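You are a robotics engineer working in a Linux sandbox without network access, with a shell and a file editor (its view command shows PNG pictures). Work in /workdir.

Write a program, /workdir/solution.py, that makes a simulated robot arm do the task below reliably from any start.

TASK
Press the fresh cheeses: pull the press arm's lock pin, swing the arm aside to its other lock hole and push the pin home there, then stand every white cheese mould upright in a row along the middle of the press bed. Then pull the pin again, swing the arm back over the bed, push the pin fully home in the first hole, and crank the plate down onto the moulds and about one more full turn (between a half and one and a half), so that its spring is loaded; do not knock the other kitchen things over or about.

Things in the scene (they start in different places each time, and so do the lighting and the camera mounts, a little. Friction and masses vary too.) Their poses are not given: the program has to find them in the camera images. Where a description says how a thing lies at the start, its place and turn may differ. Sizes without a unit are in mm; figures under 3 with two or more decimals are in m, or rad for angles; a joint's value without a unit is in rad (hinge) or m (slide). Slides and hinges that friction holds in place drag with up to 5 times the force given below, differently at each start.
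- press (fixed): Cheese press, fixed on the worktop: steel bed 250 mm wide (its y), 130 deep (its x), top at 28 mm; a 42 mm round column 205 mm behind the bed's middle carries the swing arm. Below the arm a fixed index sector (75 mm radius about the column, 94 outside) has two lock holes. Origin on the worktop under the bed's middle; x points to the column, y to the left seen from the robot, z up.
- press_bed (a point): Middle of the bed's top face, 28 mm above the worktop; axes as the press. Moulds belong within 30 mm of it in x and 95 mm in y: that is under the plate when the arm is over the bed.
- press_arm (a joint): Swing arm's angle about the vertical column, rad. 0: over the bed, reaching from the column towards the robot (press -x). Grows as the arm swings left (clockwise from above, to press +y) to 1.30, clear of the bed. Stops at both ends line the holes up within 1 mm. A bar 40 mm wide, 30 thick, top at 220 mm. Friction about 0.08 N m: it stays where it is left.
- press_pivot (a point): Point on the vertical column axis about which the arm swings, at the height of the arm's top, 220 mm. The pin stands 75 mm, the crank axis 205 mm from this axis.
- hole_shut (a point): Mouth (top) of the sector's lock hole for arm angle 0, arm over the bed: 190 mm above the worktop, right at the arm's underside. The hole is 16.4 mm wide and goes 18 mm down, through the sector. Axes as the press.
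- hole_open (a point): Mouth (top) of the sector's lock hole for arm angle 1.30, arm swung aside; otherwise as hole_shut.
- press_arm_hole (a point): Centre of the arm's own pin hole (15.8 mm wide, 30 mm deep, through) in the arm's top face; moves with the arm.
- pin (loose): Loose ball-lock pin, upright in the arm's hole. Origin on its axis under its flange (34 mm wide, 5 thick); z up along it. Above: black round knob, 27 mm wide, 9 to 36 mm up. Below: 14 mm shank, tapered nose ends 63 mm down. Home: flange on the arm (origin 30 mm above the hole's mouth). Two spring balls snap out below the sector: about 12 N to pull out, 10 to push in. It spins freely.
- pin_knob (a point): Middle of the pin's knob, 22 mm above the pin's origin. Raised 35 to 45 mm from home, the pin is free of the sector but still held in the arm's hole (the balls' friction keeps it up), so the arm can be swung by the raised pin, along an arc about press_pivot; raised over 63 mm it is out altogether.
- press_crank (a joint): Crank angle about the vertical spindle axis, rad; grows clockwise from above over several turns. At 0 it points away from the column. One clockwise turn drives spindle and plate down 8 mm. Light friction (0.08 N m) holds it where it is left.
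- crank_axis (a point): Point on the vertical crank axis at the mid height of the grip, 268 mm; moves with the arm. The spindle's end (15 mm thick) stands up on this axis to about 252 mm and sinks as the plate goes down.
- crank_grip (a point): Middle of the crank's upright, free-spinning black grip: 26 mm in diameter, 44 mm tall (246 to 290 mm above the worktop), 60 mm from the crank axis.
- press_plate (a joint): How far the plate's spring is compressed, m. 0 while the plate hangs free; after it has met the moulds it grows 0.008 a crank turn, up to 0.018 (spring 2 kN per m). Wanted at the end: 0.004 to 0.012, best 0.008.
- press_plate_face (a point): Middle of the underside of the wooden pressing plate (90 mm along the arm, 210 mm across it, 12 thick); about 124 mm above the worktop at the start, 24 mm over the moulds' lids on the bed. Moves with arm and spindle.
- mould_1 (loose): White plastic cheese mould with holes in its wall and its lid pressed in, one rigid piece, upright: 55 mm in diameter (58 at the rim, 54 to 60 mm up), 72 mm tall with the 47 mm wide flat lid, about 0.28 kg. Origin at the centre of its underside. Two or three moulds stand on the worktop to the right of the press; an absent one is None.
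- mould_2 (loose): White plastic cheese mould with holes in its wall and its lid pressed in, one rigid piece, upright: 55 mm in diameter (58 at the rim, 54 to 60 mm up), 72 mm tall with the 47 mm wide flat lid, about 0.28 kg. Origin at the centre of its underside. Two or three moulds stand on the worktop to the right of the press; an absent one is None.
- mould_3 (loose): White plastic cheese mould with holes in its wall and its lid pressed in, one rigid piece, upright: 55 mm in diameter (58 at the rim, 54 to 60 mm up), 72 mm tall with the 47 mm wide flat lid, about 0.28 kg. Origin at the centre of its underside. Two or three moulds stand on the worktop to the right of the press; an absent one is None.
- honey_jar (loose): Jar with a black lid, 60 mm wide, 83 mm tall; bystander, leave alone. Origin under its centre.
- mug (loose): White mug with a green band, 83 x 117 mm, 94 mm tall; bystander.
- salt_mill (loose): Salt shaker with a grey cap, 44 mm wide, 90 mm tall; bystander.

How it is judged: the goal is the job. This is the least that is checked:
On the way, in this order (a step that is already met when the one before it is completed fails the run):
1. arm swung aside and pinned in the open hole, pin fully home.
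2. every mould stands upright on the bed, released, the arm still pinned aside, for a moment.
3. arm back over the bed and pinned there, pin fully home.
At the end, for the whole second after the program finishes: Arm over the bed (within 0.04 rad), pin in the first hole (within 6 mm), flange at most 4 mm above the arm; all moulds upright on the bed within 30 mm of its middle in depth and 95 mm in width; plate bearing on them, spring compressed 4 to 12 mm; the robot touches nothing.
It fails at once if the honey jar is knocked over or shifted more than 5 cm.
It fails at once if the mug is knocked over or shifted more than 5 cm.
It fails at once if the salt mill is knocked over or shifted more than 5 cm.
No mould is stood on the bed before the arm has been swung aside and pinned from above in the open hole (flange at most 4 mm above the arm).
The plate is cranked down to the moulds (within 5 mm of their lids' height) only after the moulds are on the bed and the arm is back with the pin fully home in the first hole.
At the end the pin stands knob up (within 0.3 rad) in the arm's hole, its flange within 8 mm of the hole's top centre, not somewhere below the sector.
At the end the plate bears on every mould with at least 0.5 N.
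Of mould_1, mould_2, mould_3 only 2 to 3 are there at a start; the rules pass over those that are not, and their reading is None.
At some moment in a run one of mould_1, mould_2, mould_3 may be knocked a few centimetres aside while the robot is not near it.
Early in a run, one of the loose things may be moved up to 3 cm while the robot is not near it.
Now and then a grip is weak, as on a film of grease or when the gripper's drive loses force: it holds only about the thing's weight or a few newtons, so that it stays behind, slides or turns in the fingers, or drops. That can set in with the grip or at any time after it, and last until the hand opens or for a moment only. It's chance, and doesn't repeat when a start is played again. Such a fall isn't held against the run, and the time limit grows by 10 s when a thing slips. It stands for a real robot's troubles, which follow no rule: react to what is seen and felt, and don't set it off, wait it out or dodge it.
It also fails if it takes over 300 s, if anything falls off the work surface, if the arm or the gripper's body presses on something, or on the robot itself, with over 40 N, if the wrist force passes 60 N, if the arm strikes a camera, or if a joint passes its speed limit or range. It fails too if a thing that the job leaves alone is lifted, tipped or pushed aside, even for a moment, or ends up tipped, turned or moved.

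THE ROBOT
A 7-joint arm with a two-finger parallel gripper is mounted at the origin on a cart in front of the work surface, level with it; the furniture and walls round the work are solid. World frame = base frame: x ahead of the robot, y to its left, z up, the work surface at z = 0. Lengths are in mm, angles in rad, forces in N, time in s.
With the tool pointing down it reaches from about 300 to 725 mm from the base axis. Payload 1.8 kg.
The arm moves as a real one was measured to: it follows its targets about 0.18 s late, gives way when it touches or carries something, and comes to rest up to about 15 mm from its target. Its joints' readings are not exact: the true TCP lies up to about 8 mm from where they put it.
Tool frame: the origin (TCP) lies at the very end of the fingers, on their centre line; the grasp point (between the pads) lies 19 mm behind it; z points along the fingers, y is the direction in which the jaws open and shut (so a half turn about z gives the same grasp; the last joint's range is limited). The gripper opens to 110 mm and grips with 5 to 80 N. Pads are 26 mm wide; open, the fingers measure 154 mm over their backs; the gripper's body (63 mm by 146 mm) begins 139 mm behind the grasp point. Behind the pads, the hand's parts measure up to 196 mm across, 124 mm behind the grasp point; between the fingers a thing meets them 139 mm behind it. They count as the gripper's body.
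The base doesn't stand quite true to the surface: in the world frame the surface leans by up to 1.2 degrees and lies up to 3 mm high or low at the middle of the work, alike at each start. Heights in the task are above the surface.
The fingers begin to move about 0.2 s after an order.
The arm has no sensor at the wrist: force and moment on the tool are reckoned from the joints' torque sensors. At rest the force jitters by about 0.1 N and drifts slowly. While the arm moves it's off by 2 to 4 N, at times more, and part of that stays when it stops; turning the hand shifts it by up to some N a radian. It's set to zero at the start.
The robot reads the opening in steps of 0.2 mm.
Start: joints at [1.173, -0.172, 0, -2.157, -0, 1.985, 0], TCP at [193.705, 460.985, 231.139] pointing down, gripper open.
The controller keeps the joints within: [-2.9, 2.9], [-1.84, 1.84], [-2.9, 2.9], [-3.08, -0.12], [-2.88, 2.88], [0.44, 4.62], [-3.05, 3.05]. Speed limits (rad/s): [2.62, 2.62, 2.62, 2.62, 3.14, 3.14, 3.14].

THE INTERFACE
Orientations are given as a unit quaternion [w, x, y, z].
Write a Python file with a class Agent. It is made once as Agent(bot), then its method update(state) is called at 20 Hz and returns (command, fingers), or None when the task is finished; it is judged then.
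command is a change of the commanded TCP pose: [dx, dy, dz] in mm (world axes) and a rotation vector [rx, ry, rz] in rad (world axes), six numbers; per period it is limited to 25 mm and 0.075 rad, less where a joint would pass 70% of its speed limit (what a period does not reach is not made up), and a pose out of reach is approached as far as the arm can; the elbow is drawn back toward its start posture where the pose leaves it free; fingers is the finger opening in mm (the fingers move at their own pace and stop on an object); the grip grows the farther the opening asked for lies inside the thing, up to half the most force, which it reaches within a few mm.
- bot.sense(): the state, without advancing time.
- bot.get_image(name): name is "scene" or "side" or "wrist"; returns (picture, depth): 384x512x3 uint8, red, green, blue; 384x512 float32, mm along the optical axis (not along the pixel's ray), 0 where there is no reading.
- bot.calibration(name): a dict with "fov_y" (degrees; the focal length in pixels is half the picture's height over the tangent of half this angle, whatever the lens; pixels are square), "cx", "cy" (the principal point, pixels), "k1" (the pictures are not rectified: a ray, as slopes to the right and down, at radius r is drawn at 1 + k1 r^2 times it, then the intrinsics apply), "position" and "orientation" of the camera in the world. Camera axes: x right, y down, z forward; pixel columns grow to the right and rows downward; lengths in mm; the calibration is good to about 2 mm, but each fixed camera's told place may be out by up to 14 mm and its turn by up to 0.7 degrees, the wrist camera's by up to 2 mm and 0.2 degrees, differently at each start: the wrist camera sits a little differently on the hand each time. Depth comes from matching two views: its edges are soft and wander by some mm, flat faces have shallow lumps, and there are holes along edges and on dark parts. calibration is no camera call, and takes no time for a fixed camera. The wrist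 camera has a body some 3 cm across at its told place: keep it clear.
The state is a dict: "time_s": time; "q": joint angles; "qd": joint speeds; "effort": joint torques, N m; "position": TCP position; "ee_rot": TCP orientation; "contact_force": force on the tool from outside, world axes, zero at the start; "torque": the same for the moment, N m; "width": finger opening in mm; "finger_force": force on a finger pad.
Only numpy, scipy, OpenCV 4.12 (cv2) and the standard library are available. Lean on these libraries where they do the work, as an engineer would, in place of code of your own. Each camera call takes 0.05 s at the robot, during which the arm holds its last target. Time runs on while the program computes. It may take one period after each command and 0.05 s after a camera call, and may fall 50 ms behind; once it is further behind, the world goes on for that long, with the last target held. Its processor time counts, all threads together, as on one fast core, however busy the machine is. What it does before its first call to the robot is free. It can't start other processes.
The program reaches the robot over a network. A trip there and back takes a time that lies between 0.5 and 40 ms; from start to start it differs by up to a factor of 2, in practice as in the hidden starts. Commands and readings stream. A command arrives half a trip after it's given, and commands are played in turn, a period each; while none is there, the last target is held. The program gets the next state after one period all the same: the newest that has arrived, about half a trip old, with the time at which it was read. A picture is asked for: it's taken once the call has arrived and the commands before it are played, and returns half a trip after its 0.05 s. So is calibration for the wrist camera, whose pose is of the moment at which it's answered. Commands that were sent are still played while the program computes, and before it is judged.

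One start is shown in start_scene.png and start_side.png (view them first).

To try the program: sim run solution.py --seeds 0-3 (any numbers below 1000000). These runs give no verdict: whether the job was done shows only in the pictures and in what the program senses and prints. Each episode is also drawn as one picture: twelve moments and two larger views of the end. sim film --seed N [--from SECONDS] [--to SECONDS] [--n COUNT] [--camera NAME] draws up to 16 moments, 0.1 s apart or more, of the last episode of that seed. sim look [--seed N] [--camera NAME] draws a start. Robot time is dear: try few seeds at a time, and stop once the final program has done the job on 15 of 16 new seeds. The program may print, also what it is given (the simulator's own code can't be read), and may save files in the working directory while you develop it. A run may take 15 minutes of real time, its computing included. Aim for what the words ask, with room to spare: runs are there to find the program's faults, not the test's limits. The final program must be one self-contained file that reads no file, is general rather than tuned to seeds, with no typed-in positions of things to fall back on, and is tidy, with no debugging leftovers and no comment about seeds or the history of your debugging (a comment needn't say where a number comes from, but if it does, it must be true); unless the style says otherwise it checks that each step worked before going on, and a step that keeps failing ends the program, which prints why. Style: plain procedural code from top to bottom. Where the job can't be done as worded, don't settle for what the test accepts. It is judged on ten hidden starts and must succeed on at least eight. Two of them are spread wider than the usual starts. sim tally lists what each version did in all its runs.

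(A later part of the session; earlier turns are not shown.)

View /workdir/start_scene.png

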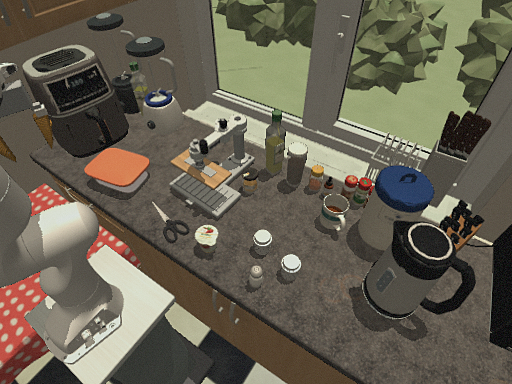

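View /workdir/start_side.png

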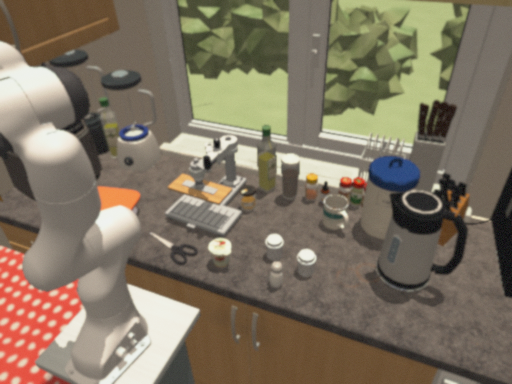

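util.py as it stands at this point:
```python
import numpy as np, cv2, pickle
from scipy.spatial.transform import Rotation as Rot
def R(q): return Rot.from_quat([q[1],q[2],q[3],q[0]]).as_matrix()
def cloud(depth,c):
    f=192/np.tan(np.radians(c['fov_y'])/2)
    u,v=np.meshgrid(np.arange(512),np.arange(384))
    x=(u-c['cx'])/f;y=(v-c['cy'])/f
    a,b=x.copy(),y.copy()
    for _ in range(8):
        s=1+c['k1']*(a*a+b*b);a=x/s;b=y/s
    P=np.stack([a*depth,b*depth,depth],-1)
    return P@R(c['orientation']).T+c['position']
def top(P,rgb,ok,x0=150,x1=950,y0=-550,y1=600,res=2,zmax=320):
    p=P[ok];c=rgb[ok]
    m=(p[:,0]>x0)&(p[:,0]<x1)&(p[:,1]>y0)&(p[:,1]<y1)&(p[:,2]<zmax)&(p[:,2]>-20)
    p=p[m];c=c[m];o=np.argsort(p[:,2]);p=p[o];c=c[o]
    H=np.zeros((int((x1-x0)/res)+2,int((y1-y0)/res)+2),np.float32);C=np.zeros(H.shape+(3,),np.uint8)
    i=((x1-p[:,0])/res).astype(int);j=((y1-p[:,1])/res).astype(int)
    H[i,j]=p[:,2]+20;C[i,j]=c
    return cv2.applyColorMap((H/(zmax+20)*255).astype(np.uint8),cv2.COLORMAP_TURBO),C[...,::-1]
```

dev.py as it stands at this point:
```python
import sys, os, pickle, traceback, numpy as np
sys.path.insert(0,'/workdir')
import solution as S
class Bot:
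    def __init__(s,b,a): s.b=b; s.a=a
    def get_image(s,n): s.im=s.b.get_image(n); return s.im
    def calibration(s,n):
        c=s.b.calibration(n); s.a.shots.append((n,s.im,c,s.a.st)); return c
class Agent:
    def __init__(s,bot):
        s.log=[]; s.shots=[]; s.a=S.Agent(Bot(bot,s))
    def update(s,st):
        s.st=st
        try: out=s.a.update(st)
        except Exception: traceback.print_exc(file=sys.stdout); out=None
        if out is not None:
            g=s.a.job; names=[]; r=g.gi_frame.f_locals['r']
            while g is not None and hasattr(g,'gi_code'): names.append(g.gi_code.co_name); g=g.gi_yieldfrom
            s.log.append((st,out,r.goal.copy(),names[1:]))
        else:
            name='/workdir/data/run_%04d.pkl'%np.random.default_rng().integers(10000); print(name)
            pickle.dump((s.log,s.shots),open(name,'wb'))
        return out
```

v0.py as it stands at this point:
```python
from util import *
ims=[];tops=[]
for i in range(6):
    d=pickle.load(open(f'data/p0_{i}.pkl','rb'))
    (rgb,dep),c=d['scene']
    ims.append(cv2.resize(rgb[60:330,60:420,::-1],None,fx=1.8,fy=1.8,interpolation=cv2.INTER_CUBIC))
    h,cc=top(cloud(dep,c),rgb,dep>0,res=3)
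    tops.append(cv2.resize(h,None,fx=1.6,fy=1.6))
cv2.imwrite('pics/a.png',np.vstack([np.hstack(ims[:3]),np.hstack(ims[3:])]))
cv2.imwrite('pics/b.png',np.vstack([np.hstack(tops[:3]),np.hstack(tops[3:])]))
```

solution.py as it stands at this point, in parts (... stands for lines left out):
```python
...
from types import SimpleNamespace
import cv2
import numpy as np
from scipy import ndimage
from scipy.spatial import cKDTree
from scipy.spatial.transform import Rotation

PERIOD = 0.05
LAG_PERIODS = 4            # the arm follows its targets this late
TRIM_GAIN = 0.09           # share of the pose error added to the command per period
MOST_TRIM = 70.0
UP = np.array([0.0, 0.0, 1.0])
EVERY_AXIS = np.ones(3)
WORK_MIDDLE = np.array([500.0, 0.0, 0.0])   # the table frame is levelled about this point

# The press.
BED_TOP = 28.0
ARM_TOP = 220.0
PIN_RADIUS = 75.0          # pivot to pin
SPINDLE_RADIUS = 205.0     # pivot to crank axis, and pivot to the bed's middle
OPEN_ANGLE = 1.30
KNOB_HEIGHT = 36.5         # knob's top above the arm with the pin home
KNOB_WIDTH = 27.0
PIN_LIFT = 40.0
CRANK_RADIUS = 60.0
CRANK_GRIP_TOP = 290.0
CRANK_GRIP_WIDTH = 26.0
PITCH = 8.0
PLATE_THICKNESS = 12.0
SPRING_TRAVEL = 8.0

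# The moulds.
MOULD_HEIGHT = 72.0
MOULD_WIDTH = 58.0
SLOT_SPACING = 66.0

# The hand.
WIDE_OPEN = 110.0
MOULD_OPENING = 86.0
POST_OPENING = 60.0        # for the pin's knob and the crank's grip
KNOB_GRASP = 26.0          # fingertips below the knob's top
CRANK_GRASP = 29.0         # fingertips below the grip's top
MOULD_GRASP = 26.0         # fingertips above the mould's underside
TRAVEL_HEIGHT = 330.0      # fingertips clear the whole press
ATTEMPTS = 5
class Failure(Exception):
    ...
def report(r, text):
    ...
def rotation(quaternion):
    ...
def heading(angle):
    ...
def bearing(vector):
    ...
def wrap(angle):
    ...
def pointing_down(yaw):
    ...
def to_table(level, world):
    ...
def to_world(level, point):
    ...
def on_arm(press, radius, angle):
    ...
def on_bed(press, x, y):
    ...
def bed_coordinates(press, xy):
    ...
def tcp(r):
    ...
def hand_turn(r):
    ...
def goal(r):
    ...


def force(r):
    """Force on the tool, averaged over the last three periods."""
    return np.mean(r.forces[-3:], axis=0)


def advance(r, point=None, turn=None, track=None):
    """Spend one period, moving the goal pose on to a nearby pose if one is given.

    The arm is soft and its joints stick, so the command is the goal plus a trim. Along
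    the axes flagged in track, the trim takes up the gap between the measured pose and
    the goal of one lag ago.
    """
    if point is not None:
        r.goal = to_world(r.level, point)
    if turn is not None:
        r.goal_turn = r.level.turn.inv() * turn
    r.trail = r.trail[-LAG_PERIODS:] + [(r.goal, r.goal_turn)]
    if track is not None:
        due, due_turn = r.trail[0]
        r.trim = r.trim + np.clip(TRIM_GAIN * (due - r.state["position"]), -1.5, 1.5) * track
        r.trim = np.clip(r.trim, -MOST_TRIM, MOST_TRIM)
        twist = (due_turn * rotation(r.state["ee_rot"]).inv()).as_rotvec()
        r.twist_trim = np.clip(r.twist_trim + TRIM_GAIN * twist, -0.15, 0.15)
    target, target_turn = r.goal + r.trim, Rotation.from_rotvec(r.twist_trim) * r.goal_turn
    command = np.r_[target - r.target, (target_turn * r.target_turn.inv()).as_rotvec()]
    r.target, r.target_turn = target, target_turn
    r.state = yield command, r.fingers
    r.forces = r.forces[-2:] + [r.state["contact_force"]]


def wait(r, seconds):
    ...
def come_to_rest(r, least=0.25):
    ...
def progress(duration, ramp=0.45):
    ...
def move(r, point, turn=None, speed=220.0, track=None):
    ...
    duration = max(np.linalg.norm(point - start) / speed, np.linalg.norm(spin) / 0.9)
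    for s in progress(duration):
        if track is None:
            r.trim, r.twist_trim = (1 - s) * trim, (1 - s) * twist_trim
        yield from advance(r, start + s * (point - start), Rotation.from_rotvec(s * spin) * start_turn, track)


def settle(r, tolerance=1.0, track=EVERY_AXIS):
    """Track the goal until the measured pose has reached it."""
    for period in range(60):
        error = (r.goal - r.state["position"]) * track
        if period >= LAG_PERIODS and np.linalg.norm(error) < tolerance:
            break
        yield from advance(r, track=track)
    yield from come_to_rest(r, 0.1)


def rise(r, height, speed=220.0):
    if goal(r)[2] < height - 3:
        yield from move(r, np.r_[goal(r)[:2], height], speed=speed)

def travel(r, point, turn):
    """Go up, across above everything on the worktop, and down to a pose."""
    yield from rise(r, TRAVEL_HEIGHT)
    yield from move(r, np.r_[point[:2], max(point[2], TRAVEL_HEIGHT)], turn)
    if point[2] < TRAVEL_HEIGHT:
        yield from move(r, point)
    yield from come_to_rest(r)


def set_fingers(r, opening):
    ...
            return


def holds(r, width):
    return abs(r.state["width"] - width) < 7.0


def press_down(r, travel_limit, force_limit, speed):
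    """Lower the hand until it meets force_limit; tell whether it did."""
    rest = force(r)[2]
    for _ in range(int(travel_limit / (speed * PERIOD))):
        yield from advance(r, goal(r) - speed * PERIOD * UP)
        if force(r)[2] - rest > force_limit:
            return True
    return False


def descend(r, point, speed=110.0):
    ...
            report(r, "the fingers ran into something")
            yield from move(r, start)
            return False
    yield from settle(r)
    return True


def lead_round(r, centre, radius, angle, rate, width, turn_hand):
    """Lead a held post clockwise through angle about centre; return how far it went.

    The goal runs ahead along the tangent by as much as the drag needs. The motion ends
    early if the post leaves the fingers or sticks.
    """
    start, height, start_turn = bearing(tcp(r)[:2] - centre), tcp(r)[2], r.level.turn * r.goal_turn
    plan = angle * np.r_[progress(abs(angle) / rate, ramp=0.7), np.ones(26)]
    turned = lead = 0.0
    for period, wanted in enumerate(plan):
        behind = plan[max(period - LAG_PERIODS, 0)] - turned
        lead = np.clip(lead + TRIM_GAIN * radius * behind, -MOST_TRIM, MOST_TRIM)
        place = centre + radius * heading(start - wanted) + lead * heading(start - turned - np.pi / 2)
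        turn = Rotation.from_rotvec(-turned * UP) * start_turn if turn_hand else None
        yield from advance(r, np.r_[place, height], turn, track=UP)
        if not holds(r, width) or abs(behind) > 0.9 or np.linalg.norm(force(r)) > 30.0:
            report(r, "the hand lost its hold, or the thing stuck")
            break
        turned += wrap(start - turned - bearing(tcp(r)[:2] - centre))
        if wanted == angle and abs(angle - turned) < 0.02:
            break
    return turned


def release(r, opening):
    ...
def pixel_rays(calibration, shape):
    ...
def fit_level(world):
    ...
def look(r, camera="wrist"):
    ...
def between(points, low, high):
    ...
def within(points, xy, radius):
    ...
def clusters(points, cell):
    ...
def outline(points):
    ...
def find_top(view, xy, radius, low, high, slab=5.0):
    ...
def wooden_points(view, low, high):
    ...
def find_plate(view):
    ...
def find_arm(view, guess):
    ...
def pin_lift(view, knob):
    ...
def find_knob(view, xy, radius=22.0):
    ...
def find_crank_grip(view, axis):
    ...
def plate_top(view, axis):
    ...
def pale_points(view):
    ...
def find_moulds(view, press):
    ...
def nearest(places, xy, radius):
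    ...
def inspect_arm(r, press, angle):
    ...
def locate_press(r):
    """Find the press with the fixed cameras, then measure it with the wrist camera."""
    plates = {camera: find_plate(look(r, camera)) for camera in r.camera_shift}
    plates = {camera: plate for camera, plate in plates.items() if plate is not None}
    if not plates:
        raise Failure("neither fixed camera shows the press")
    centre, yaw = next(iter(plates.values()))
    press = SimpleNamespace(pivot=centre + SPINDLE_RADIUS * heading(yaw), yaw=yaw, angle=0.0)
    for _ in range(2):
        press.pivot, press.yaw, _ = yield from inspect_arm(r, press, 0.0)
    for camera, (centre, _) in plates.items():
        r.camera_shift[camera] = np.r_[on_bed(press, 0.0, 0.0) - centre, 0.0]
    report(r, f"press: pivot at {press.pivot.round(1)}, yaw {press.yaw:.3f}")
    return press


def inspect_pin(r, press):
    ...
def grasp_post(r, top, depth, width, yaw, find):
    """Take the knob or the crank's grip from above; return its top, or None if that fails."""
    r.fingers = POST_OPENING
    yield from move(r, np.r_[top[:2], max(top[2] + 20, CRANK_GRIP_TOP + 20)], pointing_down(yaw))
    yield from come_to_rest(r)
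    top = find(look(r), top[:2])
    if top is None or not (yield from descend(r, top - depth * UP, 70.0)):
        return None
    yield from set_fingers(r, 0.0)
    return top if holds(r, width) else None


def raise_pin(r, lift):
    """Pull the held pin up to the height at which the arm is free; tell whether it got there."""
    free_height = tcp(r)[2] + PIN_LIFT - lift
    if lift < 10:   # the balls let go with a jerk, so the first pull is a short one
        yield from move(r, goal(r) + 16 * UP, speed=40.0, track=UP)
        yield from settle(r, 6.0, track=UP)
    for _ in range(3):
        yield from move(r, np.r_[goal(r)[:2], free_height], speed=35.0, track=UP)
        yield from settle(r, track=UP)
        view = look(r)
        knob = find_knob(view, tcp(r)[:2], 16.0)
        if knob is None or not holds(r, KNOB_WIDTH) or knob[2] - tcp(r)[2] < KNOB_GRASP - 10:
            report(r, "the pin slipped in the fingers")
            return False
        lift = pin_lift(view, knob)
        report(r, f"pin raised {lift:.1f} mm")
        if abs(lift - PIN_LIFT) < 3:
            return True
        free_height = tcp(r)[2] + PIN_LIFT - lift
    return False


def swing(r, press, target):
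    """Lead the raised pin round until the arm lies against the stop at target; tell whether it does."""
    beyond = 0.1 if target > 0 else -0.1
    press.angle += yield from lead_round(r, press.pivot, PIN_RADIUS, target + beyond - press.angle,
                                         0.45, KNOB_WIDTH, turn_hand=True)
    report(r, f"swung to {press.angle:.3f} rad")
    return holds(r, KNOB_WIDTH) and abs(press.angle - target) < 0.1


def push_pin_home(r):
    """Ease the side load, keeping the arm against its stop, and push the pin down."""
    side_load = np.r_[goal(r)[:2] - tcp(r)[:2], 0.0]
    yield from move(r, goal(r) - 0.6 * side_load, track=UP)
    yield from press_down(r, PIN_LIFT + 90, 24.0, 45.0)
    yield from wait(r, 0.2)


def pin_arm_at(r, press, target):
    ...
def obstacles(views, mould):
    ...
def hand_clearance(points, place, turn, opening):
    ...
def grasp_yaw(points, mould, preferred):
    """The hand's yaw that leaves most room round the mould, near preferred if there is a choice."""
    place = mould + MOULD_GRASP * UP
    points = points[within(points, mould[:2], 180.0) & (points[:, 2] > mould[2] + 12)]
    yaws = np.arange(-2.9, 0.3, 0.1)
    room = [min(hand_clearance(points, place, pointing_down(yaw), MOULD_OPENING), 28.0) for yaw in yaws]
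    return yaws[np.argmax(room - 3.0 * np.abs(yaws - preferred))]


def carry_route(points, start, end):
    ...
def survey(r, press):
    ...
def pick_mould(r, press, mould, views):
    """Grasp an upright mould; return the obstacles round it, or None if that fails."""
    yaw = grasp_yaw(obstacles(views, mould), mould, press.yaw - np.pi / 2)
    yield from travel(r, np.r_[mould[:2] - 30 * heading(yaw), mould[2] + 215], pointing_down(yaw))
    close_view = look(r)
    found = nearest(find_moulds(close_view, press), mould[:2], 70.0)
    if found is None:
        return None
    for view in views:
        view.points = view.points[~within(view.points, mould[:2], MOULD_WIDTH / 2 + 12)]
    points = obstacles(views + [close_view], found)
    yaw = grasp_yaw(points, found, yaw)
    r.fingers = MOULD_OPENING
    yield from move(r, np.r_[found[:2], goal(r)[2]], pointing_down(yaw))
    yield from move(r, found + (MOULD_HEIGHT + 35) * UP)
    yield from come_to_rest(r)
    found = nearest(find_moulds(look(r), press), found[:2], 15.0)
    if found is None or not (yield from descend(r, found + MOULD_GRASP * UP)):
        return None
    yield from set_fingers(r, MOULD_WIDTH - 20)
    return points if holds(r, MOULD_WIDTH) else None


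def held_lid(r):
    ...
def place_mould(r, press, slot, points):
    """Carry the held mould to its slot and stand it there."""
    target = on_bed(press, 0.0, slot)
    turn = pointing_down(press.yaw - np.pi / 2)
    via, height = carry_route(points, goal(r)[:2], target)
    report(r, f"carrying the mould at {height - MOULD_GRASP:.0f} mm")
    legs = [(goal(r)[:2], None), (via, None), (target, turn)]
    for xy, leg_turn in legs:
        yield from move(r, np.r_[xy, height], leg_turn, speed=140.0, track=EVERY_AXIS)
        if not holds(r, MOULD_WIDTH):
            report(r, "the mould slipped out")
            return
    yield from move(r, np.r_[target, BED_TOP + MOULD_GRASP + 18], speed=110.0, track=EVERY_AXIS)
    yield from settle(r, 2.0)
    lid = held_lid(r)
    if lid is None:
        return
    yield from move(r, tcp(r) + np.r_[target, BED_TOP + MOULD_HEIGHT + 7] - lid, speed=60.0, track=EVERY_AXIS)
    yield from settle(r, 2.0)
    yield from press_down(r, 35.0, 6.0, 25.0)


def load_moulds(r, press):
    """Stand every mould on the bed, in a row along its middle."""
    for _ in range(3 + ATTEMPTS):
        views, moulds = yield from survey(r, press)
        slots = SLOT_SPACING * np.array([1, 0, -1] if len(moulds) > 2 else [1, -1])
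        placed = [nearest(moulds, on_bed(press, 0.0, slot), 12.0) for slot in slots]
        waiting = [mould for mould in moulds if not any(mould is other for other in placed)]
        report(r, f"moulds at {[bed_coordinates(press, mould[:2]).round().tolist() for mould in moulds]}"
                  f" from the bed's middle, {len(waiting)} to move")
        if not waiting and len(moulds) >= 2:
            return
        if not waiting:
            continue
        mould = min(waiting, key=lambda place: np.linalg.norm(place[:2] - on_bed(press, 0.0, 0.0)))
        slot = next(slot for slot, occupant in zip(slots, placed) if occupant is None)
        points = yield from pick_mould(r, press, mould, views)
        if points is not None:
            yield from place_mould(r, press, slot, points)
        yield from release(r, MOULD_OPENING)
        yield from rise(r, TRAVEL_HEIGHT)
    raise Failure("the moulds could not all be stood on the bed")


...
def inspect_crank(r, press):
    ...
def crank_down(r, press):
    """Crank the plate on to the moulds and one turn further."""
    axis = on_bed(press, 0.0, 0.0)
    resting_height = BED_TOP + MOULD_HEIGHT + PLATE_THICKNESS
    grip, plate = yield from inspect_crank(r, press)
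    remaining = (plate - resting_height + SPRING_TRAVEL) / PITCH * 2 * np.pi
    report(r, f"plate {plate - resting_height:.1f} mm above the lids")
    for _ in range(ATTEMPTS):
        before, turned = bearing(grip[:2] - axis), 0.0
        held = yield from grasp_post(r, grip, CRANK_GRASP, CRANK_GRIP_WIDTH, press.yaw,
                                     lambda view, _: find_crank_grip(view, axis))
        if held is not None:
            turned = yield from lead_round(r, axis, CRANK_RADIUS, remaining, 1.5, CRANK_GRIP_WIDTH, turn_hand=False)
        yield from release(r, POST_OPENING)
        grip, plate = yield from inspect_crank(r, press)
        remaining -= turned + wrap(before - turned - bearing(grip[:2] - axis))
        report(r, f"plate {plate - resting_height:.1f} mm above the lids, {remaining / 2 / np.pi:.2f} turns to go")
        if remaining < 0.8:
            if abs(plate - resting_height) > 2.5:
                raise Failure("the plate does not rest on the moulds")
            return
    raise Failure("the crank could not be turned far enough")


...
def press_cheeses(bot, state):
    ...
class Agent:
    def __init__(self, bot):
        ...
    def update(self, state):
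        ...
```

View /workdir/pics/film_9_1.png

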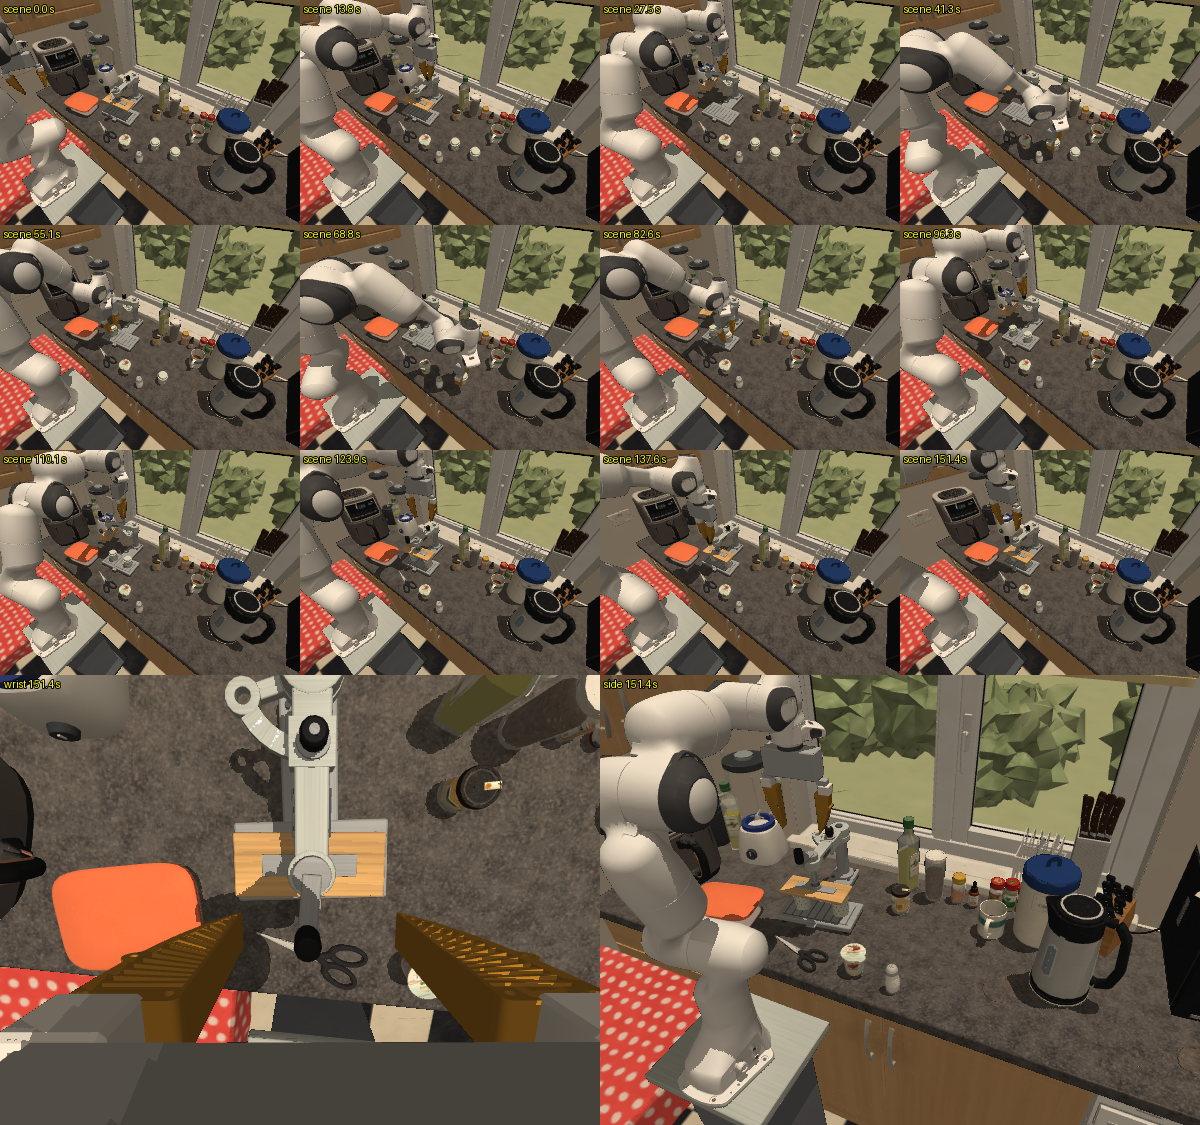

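```bash
cd /workdir; cat > k.py <<'E'
from util import *
import solution as S, off
from types import SimpleNamespace as NS
np.set_printoptions(precision=2,suppress=True,linewidth=200)
def fk(q):
    a=[0,0,0,82.5,-82.5,0,88];d=[333,0,316,0,384,0,0];al=np.array([0,-1,1,1,-1,1,1])*np.pi/2
    T=np.eye(4);out=[]
    for i in range(7):
        ca,sa,c,s=np.cos(al[i]),np.sin(al[i]),np.cos(q[i]),np.sin(q[i])
        T=T@np.array([[c,-s,0,a[i]],[s*ca,c*ca,-sa,-sa*d[i]],[s*sa,c*sa,ca,ca*d[i]],[0,0,0,1]]);out.append(T)
    return out
if __name__=='__main__':
  log,shots=pickle.load(open('data/run_3778.pkl','rb'))
  st=log[0][0];T=fk(st['q'])[-1];print(T[:3,:3].T@(st['position']-T[:3,3]))
  L=(T[:3,:3].T@(st['position']-T[:3,3]))[2]
  for z in (230,270,290,310,330,350): print(z,np.sqrt(719.3**2-(z+L-333)**2)+88)
  for st,out,g,n in log:
    if 20<st['time_s']<31 and round(st['time_s']*20)%10==0: print(round(st['time_s'],1),st['q'],np.linalg.norm(st['position'][:2]),st['position'][2], R(st['ee_rot'])[:,2])
  ims=[]
  for n,im,c,st in shots:
    if n!='wrist' or not 30<st['time_s']<87: continue
    r,v=off.mk(n,im,c,st)
    bed=v.points[S.between(v.points,25,31)&S.within(v.points,np.array([512,70]),160)]
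    t=S.tcp(r)
    print(round(st['time_s'],1),t,st['width'],'bed',S.outline(max(S.clusters(bed,5),key=len)) if len(bed)>500 else None,'lid',S.find_top(v,t[:2],32,t[2]+5,t[2]+72),S.find_moulds(v,NS(pivot=np.array([716,96.]),yaw=.13)))
    ims.append(im[0][...,::-1])
  while len(ims)%3: ims.append(ims[0]*0)
  cv2.imwrite('pics/a.png',np.vstack([np.hstack(ims[i:i+3]) for i in range(0,len(ims),3)]))
  for n,im,c,st in shots:
    if n=='wrist':
        r,v=off.mk(n,im,c,st); a=S.find_arm(v,NS(pivot=np.array([716,96.]))); 
        if a: print(round(st['time_s'],1),a)
E
python3 k.py
```

View /workdir/pics/a.png

```text
[  0.   -0.  348.3]
230 764.1807450674706
270 748.3002347417422
290 739.2944034766457
310 729.5390868840337
330 718.9995245640046
350 707.6356994234594
20.5 [ 0.24  0.33 -0.02 -1.42 -0.02  1.75  0.69] 661.6985599290981 272.93416274363955 [ 0.01 -0.02 -1.  ]
21.0 [ 0.26  0.39 -0.03 -1.33  0.01  1.72  0.98] 677.0009510498696 272.67017850979636 [ 0.01 -0.01 -1.  ]
21.5 [ 0.27  0.45 -0.05 -1.24  0.02  1.69  1.22] 693.3459761044745 273.0502352826851 [ 0.01  0.   -1.  ]
22.0 [ 0.28  0.5  -0.06 -1.15  0.03  1.66  1.44] 704.1177710925729 274.0175194674008 [ 0.01 -0.   -1.  ]
22.5 [ 0.28  0.51 -0.06 -1.14  0.03  1.65  1.49] 704.3136111372481 274.9463566209875 [ 0.01 -0.   -1.  ]
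23.0 [ 0.28  0.51 -0.06 -1.14  0.02  1.65  1.49] 704.6690757564323 275.2001833519425 [ 0.01 -0.   -1.  ]
23.5 [ 0.29  0.5  -0.06 -1.14  0.01  1.65  1.49] 705.1625878585144 276.6797813647899 [ 0.01 -0.01 -1.  ]
24.0 [ 0.29  0.41 -0.05 -1.29  0.01  1.76  1.49] 701.2401318328847 280.93331927976016 [ 0.06  0.   -1.  ]
24.5 [ 0.29  0.39 -0.05 -1.35  0.01  1.81  1.49] 700.6253527047389 270.8509320241607 [ 0.07  0.   -1.  ]
25.0 [ 0.29  0.38 -0.05 -1.42  0.    1.87  1.49] 700.417596390625 246.79417499313917 [ 0.07  0.   -1.  ]
25.5 [ 0.29  0.38 -0.05 -1.45  0.    1.91  1.49] 701.7275278760844 236.1673493272069 [ 0.08  0.   -1.  ]
26.0 [ 0.29  0.36 -0.04 -1.48  0.    1.94  1.49] 701.834268291566 235.5691525258643 [ 0.09  0.01 -1.  ]
26.5 [ 0.28  0.36 -0.04 -1.49  0.    1.95  1.49] 701.6797013522711 235.65742320113517 [ 0.1   0.01 -1.  ]
27.0 [ 0.28  0.42 -0.03 -1.38  0.    1.85  1.49] 700.0350804012013 235.78665257107426 [ 0.05 -0.   -1.  ]
27.5 [ 0.27  0.43 -0.03 -1.37  0.    1.84  1.49] 700.2102849036837 235.82552692729408 [ 0.04 -0.   -1.  ]
28.0 [ 0.27  0.43 -0.03 -1.37  0.    1.83  1.49] 697.3801378638625 234.0405384833305 [ 0.03 -0.01 -1.  ]
28.5 [ 0.27  0.43 -0.03 -1.29  0.    1.75  1.49] 695.2442455843501 263.63362866599283 [ 0.03 -0.01 -1.  ]
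29.0 [ 0.27  0.45 -0.03 -1.06  0.    1.55  1.49] 690.2247513996658 338.3640057240656 [ 0.03 -0.   -1.  ]
29.5 [ 0.3   0.49 -0.   -1.02  0.    1.54  1.53] 696.3504260021726 330.93000793826513 [ 0.02  0.01 -1.  ]
30.0 [ 0.32  0.49 -0.   -1.02 -0.    1.53  1.55] 696.8538495522716 332.2378842313919 [ 0.02  0.01 -1.  ]
30.0 [ 0.32  0.49 -0.   -1.02 -0.    1.53  1.55] 696.8529828012782 332.2347522680354 [ 0.02  0.01 -1.  ]
30.5 [ 0.3   0.36 -0.01 -1.22 -0.    1.6   1.57] 668.2652600201101 334.396315260189 [ 0.02  0.   -1.  ]
30.5 [ 0.29  0.32 -0.02 -1.26 -0.    1.61  1.57] 659.6022401403975 335.9462744554133 [ 0.02  0.   -1.  ]
31.0 [ 0.26  0.01 -0.05 -1.68 -0.    1.7   1.59] 567.9586805216164 339.30841144908806 [ 0.01  0.   -1.  ]
31.7 [515.43  85.23 327.98] 110.048 bed (array([553.34,  75.35]), np.float64(248.59259080776087), np.float64(234.4125801290321), np.float64(-1.4409939721411738)) lid None []
36.3 [ 432.48 -267.42  216.4 ] 110.048 bed (array([505.11, -47.49]), np.float64(91.99606715376765), np.float64(27.38404458647737), np.float64(0.1694186627475432)) lid None [array([ 439.31, -290.45,    0.  ]), array([ 456.37, -415.76,    0.  ])]
39.2 [ 437.23 -292.11  105.18] 86.03200000000001 bed None lid None [array([ 438.36, -289.72,    0.  ]), array([ 455.82, -413.61,    0.  ])]
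50.7 [511.38 137.93  65.96] 52.44 bed (array([552.97,  59.34]), np.float64(240.72945107467814), np.float64(174.51212679093896), np.float64(0.10704342332307851)) lid [513.45 138.08 112.23] []
58.9 [517.26  74.04 326.21] 110.048 bed (array([553.47,  75.01]), np.float64(246.70125947651948), np.float64(235.67875787197954), np.float64(-1.4308299993538456)) lid None [array([510.42, 129.48,  28.  ])]
63.8 [ 410.22 -335.79  216.32] 110.048 bed None lid None [array([ 416.67, -359.4 ,    0.  ])]
66.7 [ 414.79 -360.41  104.94] 86.03200000000001 bed None lid None [array([ 416.34, -358.61,    0.  ])]
77.7 [525.06   6.29  66.09] 52.44 bed (array([523.57, -19.27]), np.float64(126.40981519721652), np.float64(62.78412699430048), np.float64(0.13762811717777293)) lid [526.95   7.38 112.41] []
85.6 [515.16  76.59 326.58] 110.048 bed (array([553.16,  76.33]), np.float64(248.87510628135368), np.float64(235.0283959312561), np.float64(-1.418663527190228)) lid None [array([510.07, 129.55,  28.  ]), array([527.05,   3.02,  28.  ])]
5.2 (array([715.32,  96.33]), np.float64(0.1291849832546979))
7.5 (array([716.12,  96.67]), np.float64(0.1316883988400755))
9.3 (array([715.47,  96.25]), np.float64(0.12922454356177543))
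10.6 (array([714.93,  97.02]), np.float64(0.13223097399128098))
29.8 (array([719.64,  98.65]), np.float64(-1.1731572096843723))
88.5 (array([719.86,  98.06]), np.float64(-1.174900771437207))
89.4 (array([721.36,  97.73]), np.float64(-1.159568386942008))
100.2 (array([719.28,  97.86]), np.float64(-1.1782776358317337))
101.2 (array([718.78,  97.58]), np.float64(-1.1769439642370259))
123.8 (array([716.08,  96.92]), np.float64(0.14127135511277555))
```

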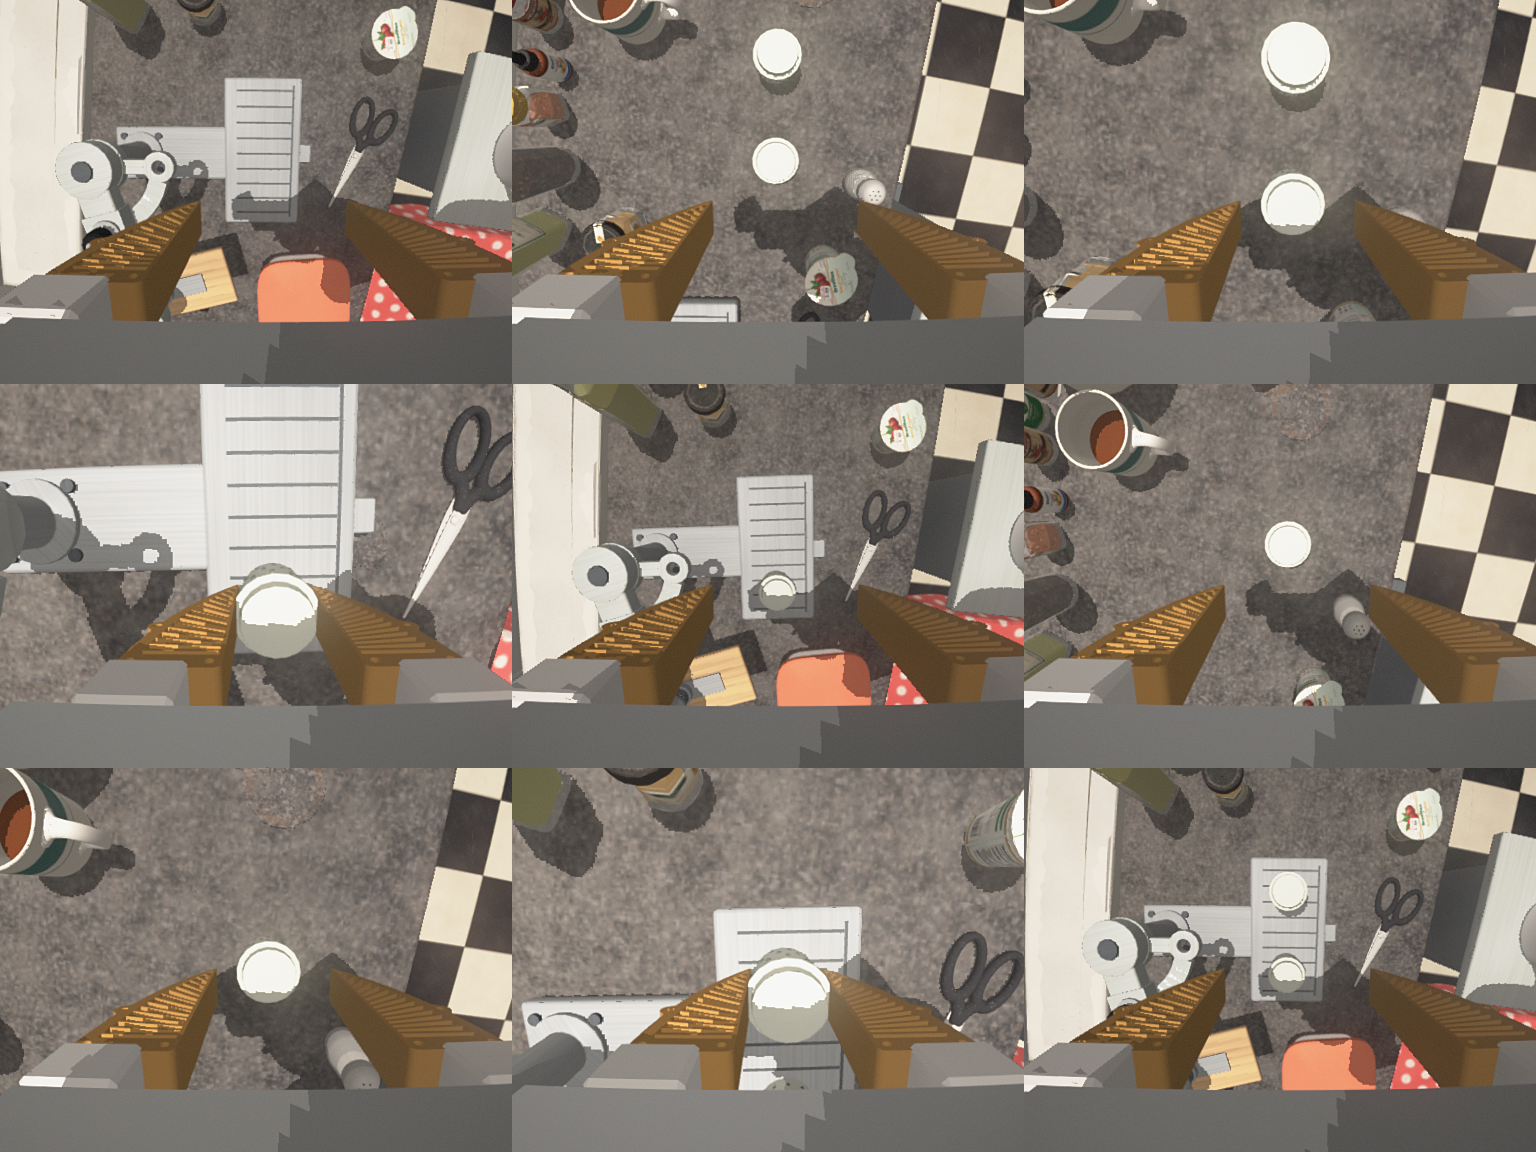

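```bash
cd /workdir; python3 - <<'E'
s=open('solution.py').read()
def rep(a,b,n=1):
    global s
    assert s.count(a)>=1,a
    s=s.replace(a,b)
rep('''EVERY_AXIS = np.ones(3)
''','''EVERY_AXIS = np.ones(3)
SIDEWAYS = EVERY_AXIS - UP
TURN_ONLY = np.zeros(3)
''')
rep("SLOT_SPACING = 66.0","SLOT_SPACING = 70.0")
rep('''def advance(r,''','''def lean_into_reach(position, turn, reach):
    """Lean the hand outwards as far as is needed to keep the wrist within reach of the shoulder."""
    shoulder_height, wrist_offset, hand_length = 333.0, 88.0, 348.0
    wrist = position - hand_length * turn.apply(UP)
    distance = np.linalg.norm(wrist[:2])
    excess = distance - wrist_offset - np.sqrt(reach ** 2 - (wrist[2] - shoulder_height) ** 2)
    return Rotation.from_rotvec(np.cross(wrist, UP) / distance * max(excess, 0.0) / hand_length) * turn


def advance(r,''')
rep('''    r.trail = r.trail[-LAG_PERIODS:] + [(r.goal, r.goal_turn)]
''','''    goal_turn = lean_into_reach(r.goal, r.goal_turn, 695.0)
    r.trail = r.trail[-LAG_PERIODS:] + [(r.goal, goal_turn)]
''')
rep('''    target, target_turn = r.goal + r.trim, Rotation.from_rotvec(r.twist_trim) * r.goal_turn
''','''    target = r.goal + r.trim
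    target_turn = lean_into_reach(target, Rotation.from_rotvec(r.twist_trim) * goal_turn, 710.0)
''')
rep('''def settle(r, tolerance=1.0, track=EVERY_AXIS):
    """Track the goal until the measured pose has reached it."""
    for period in range(60):
        error = (r.goal - r.state["position"]) * track
        if period >= LAG_PERIODS and np.linalg.norm(error) < tolerance:
            break
        yield from advance(r, track=track)
    yield from come_to_rest(r, 0.1)
''','''def settle(r, tolerance=2.0, track=EVERY_AXIS):
    """Track the goal until the measured pose has reached it."""
    for period in range(50):
        error = (r.goal - r.state["position"]) * track
        distance = np.linalg.norm(error)
        if period >= LAG_PERIODS and distance < tolerance:
            break
        if distance > tolerance and np.abs(r.state["qd"]).max() < 0.01:
            r.trim = r.trim + 0.25 * error / distance   # break the joints' stiction sooner
        yield from advance(r, track=track)
    yield from come_to_rest(r, 0.1)
''')
rep('''    return abs(r.state["width"] - width) < 7.0
''','''    """Whether the fingers are shut on something about that wide (the pads give a few mm)."""
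    return width - 12 < r.state["width"] < width + 6
''')
rep('''def press_down(r, travel_limit, force_limit, speed):
    """Lower the hand until it meets force_limit; tell whether it did."""''','''def press_down(r, travel_limit, force_limit, speed, track):
    """Lower the hand until it meets force_limit."""''')
rep('''speed * PERIOD * UP)
        if force(r)[2] - rest > force_limit:
            return True
    return False
''','''speed * PERIOD * UP, track=track)
        if force(r)[2] - rest > force_limit:
            return
''')
rep('''def lead_round(r, centre, radius, angle, rate, width, turn_hand):
    """Lead a held post clockwise through angle about centre; return how far it went.

    The goal runs ahead along the tangent by as much as the drag needs. The motion ends
    early if the post leaves the fingers or sticks.
    """''','''def lead_round(r, centre, radius, angle, rate, width, turn_hand, track):
    """Lead a held post clockwise through angle about centre; return how far it went.

    The trim points along the tangent and grows to what the drag needs. The motion ends
    early if the post leaves the fingers or sticks.
    """''')
rep('''        place = centre + radius * heading(start - wanted) + lead * heading(start - turned - np.pi / 2)
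''','''        r.trim = np.r_[lead * heading(start - turned - np.pi / 2), r.trim[2]]
        place = centre + radius * heading(start - wanted)
''')
rep("np.r_[place, height], turn, track=UP)","np.r_[place, height], turn, track)")
rep("KNOB_WIDTH, turn_hand=True)","KNOB_WIDTH, turn_hand=True, track=UP)")
rep("remaining, 1.5, CRANK_GRIP_WIDTH, turn_hand=False)","remaining, 1.5, CRANK_GRIP_WIDTH,\n                                           turn_hand=False, track=TURN_ONLY)")
rep('''        yield from move(r, np.r_[goal(r)[:2], free_height], speed=35.0, track=UP)
        yield from settle(r, track=UP)
''','''        yield from move(r, np.r_[goal(r)[:2], free_height], speed=40.0, track=TURN_ONLY)
        yield from come_to_rest(r)
        yield from settle(r, track=UP)
''')
rep('''    side_load = np.r_[goal(r)[:2] - tcp(r)[:2], 0.0]
    yield from move(r, goal(r) - 0.6 * side_load, track=UP)
    yield from press_down(r, PIN_LIFT + 90, 24.0, 45.0)
''','''    for _ in range(10):
        r.trim, r.twist_trim = 0.88 * r.trim, 0.88 * r.twist_trim
        yield from advance(r, track=TURN_ONLY)
    yield from press_down(r, PIN_LIFT + 90, 24.0, 45.0, TURN_ONLY)
''')
rep('''    yield from settle(r, 2.0)
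    lid = held''','''    yield from come_to_rest(r)
    lid = held''')
rep('''    yield from settle(r, 2.0)
    yield from press_down(r, 35.0, 6.0, 25.0)
''','''    yield from settle(r, 3.0)
    yield from press_down(r, 35.0, 6.0, 25.0, SIDEWAYS)
    yield from move(r, np.r_[goal(r)[:2], tcp(r)[2] - 6], track=SIDEWAYS)
''')
rep('''        yield from release(r, MOULD_OPENING)
''','''        yield from set_fingers(r, MOULD_OPENING)
''')
rep('''    yield from travel(r, np.r_[mould[:2] - 30 * heading(yaw), mould[2] + 215], pointing_down(yaw))
''','''    r.fingers = MOULD_OPENING
    yield from travel(r, mould + 235 * UP, pointing_down(yaw))
''')
rep('''    r.fingers = MOULD_OPENING
    yield from move(r, np.r_[found[:2], goal''','''    yield from move(r, np.r_[found[:2], goal''')
rep("yaws = np.arange(-2.9, 0.3, 0.1)","yaws = bearing(mould) + np.arange(-2.4, 1.0, 0.1)")
rep('''    for _ in range(2):
        press.pivot, press.yaw, _ = yield from inspect_arm(r, press, 0.0)
''','''    for _ in range(2):
        press.pivot, press.yaw, _ = yield from inspect_arm(r, press, 0.0)
''')
open('solution.py','w').write(s)
E
time sim run dev.py --seeds 2-5
```

```text
seed 2: ran (155.62 s, 1.22 s of it while the program computed)
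  peaks (forces smoothed over 0.04 s; joint_speed as a share of its limit): {'wrist_N': 32.69, 'joint_speed': 0.4}
  printed:
       7.8 s  press: pivot at [706.4 -15.1], yaw -0.128
       9.5 s  arm at -0.005 rad, pin 0.2 mm above home
      18.3 s  pin raised 41.3 mm
      23.5 s  swung to 1.360 rad
      29.8 s  arm at 1.302 rad, pin 0.3 mm above home
      31.7 s  moulds at [[-90.0, -377.0], [65.0, -465.0], [148.0, -277.0]] from the bed's middle, 3 to move
      41.5 s  carrying the mould at 56 mm
      54.2 s  moulds at [[8.0, 64.0], [-91.0, -375.0], [66.0, -465.0]] from the bed's middle, 2 to move
      65.3 s  carrying the mould at 120 mm
      79.6 s  moulds at [[4.0, -5.0], [8.0, 65.0], [30.0, -432.0]] from the bed's middle, 1 to move
      91.0 s  carrying the mould at 120 mm
     104.9 s  moulds at [[6.0, -73.0], [3.0, -6.0], [9.0, 64.0]] from the bed's middle, 0 to move
     107.7 s  arm at 1.302 rad, pin 0.3 mm above home
     115.5 s  pin raised 41.4 mm
     120.6 s  swung to -0.044 rad
     126.8 s  arm at -0.007 rad, pin 0.2 mm above home
     128.3 s  plate 25.2 mm above the lids
     154.1 s  plate 0.0 mm above the lids, -0.00 turns to go
     154.1 s  done
    /workdir/data/run_4897.pkl
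seed 3: ran (133.99 s, 1.28 s of it while the program computed)
  peaks (forces smoothed over 0.04 s; joint_speed as a share of its limit): {'wrist_N': 31.74, 'joint_speed': 0.35}
  printed:
       7.7 s  press: pivot at [702.6  11.4], yaw 0.024
       9.5 s  arm at 0.004 rad, pin 0.6 mm above home
      18.4 s  pin raised 41.1 mm
      23.6 s  swung to 1.337 rad
      29.7 s  arm at 1.304 rad, pin 0.6 mm above home
      31.6 s  moulds at [[113.0, -172.0], [16.0, -316.0]] from the bed's middle, 2 to move
      42.1 s  moulds at [[92.0, -104.0], [20.0, -317.0]] from the bed's middle, 2 to move
      50.0 s  carrying the mould at 104 mm
      61.3 s  moulds at [[7.0, 65.0], [19.0, -317.0]] from the bed's middle, 1 to move
      72.0 s  carrying the mould at 56 mm
      83.1 s  moulds at [[6.0, -74.0], [6.0, 65.0]] from the bed's middle, 0 to move
      86.0 s  arm at 1.314 rad, pin 0.4 mm above home
      93.9 s  pin raised 36.6 mm
      96.0 s  pin raised 39.0 mm
     101.2 s  swung to -0.029 rad
     107.3 s  arm at -0.006 rad, pin 0.4 mm above home
     108.8 s  plate 23.2 mm above the lids
     132.5 s  plate 0.4 mm above the lids, 0.00 turns to go
     132.5 s  done
    /workdir/data/run_4792.pkl
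seed 4: ran (130.49 s, 0.92 s of it while the program computed)
  peaks (forces smoothed over 0.04 s; joint_speed as a share of its limit): {'wrist_N': 30.57, 'joint_speed': 0.45}
  printed:
       7.7 s  press: pivot at [731.3   5. ], yaw -0.121
       9.5 s  arm at 0.003 rad, pin 0.1 mm above home
      17.8 s  pin raised 41.2 mm
      22.9 s  swung to 1.371 rad
      29.1 s  arm at 1.312 rad, pin 0.2 mm above home
      31.1 s  moulds at [[34.0, -171.0], [0.0, -490.0]] from the bed's middle, 2 to move
      40.8 s  carrying the mould at 56 mm
      53.2 s  moulds at [[2.0, 63.0], [-0.0, -491.0]] from the bed's middle, 1 to move
      64.6 s  carrying the mould at 48 mm
      77.7 s  moulds at [[6.0, -74.0], [2.0, 64.0]] from the bed's middle, 0 to move
      80.6 s  arm at 1.310 rad, pin 0.1 mm above home
      89.4 s  pin raised 30.7 mm
      91.5 s  pin raised 39.2 mm
      96.6 s  swung to -0.032 rad
     102.8 s  arm at 0.001 rad, pin 0.1 mm above home
     104.4 s  plate 21.6 mm above the lids
     129.0 s  plate -0.3 mm above the lids, -0.00 turns to go
     129.0 s  done
    /workdir/data/run_7000.pkl
seed 5: ran (167.61 s, 1.49 s of it while the program computed)
  peaks (forces smoothed over 0.04 s; joint_speed as a share of its limit): {'wrist_N': 29.71, 'joint_speed': 0.45}
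  printed:
       7.2 s  press: pivot at [729.8  40.7], yaw -0.072
       9.0 s  arm at -0.004 rad, pin 0.4 mm above home
      17.4 s  pin raised 41.5 mm
      22.6 s  swung to 1.340 rad
      28.6 s  arm at 1.309 rad, pin 0.3 mm above home
      30.6 s  moulds at [[-90.0, -506.0], [-50.0, -303.0], [-169.0, -220.0]] from the bed's middle, 3 to move
      39.1 s  moulds at [[-90.0, -508.0], [-49.0, -303.0], [-170.0, -220.0]] from the bed's middle, 3 to move
      47.6 s  moulds at [[-90.0, -504.0], [-49.0, -301.0]] from the bed's middle, 2 to move
      58.2 s  carrying the mould at 56 mm
      71.8 s  moulds at [[23.0, 27.0], [-90.0, -508.0]] from the bed's middle, 2 to move
      79.8 s  carrying the mould at 68 mm
      88.8 s  moulds at [[6.0, 66.0], [-88.0, -507.0]] from the bed's middle, 1 to move
     100.5 s  carrying the mould at 56 mm
     113.3 s  moulds at [[6.0, -76.0], [5.0, 65.0]] from the bed's middle, 0 to move
     116.2 s  arm at 1.300 rad, pin 0.3 mm above home
     124.6 s  pin raised 32.9 mm
     126.7 s  pin raised 39.0 mm
     131.9 s  swung to -0.045 rad
     137.9 s  arm at -0.014 rad, pin 0.2 mm above home
     139.3 s  plate 26.7 mm above the lids
     166.1 s  plate 0.4 mm above the lids, -0.00 turns to go
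     166.1 s  done
    /workdir/data/run_7527.pkl
seed 2 drawn, picture: /workdir/pics/film_13_2.png
seed 3 drawn, picture: /workdir/pics/film_13_3.png
seed 4 drawn, picture: /workdir/pics/film_13_4.png
seed 5 drawn, picture: /workdir/pics/film_13_5.png
4 run

real	3m2.848s
user	0m0.027s
sys	0m0.004s
```

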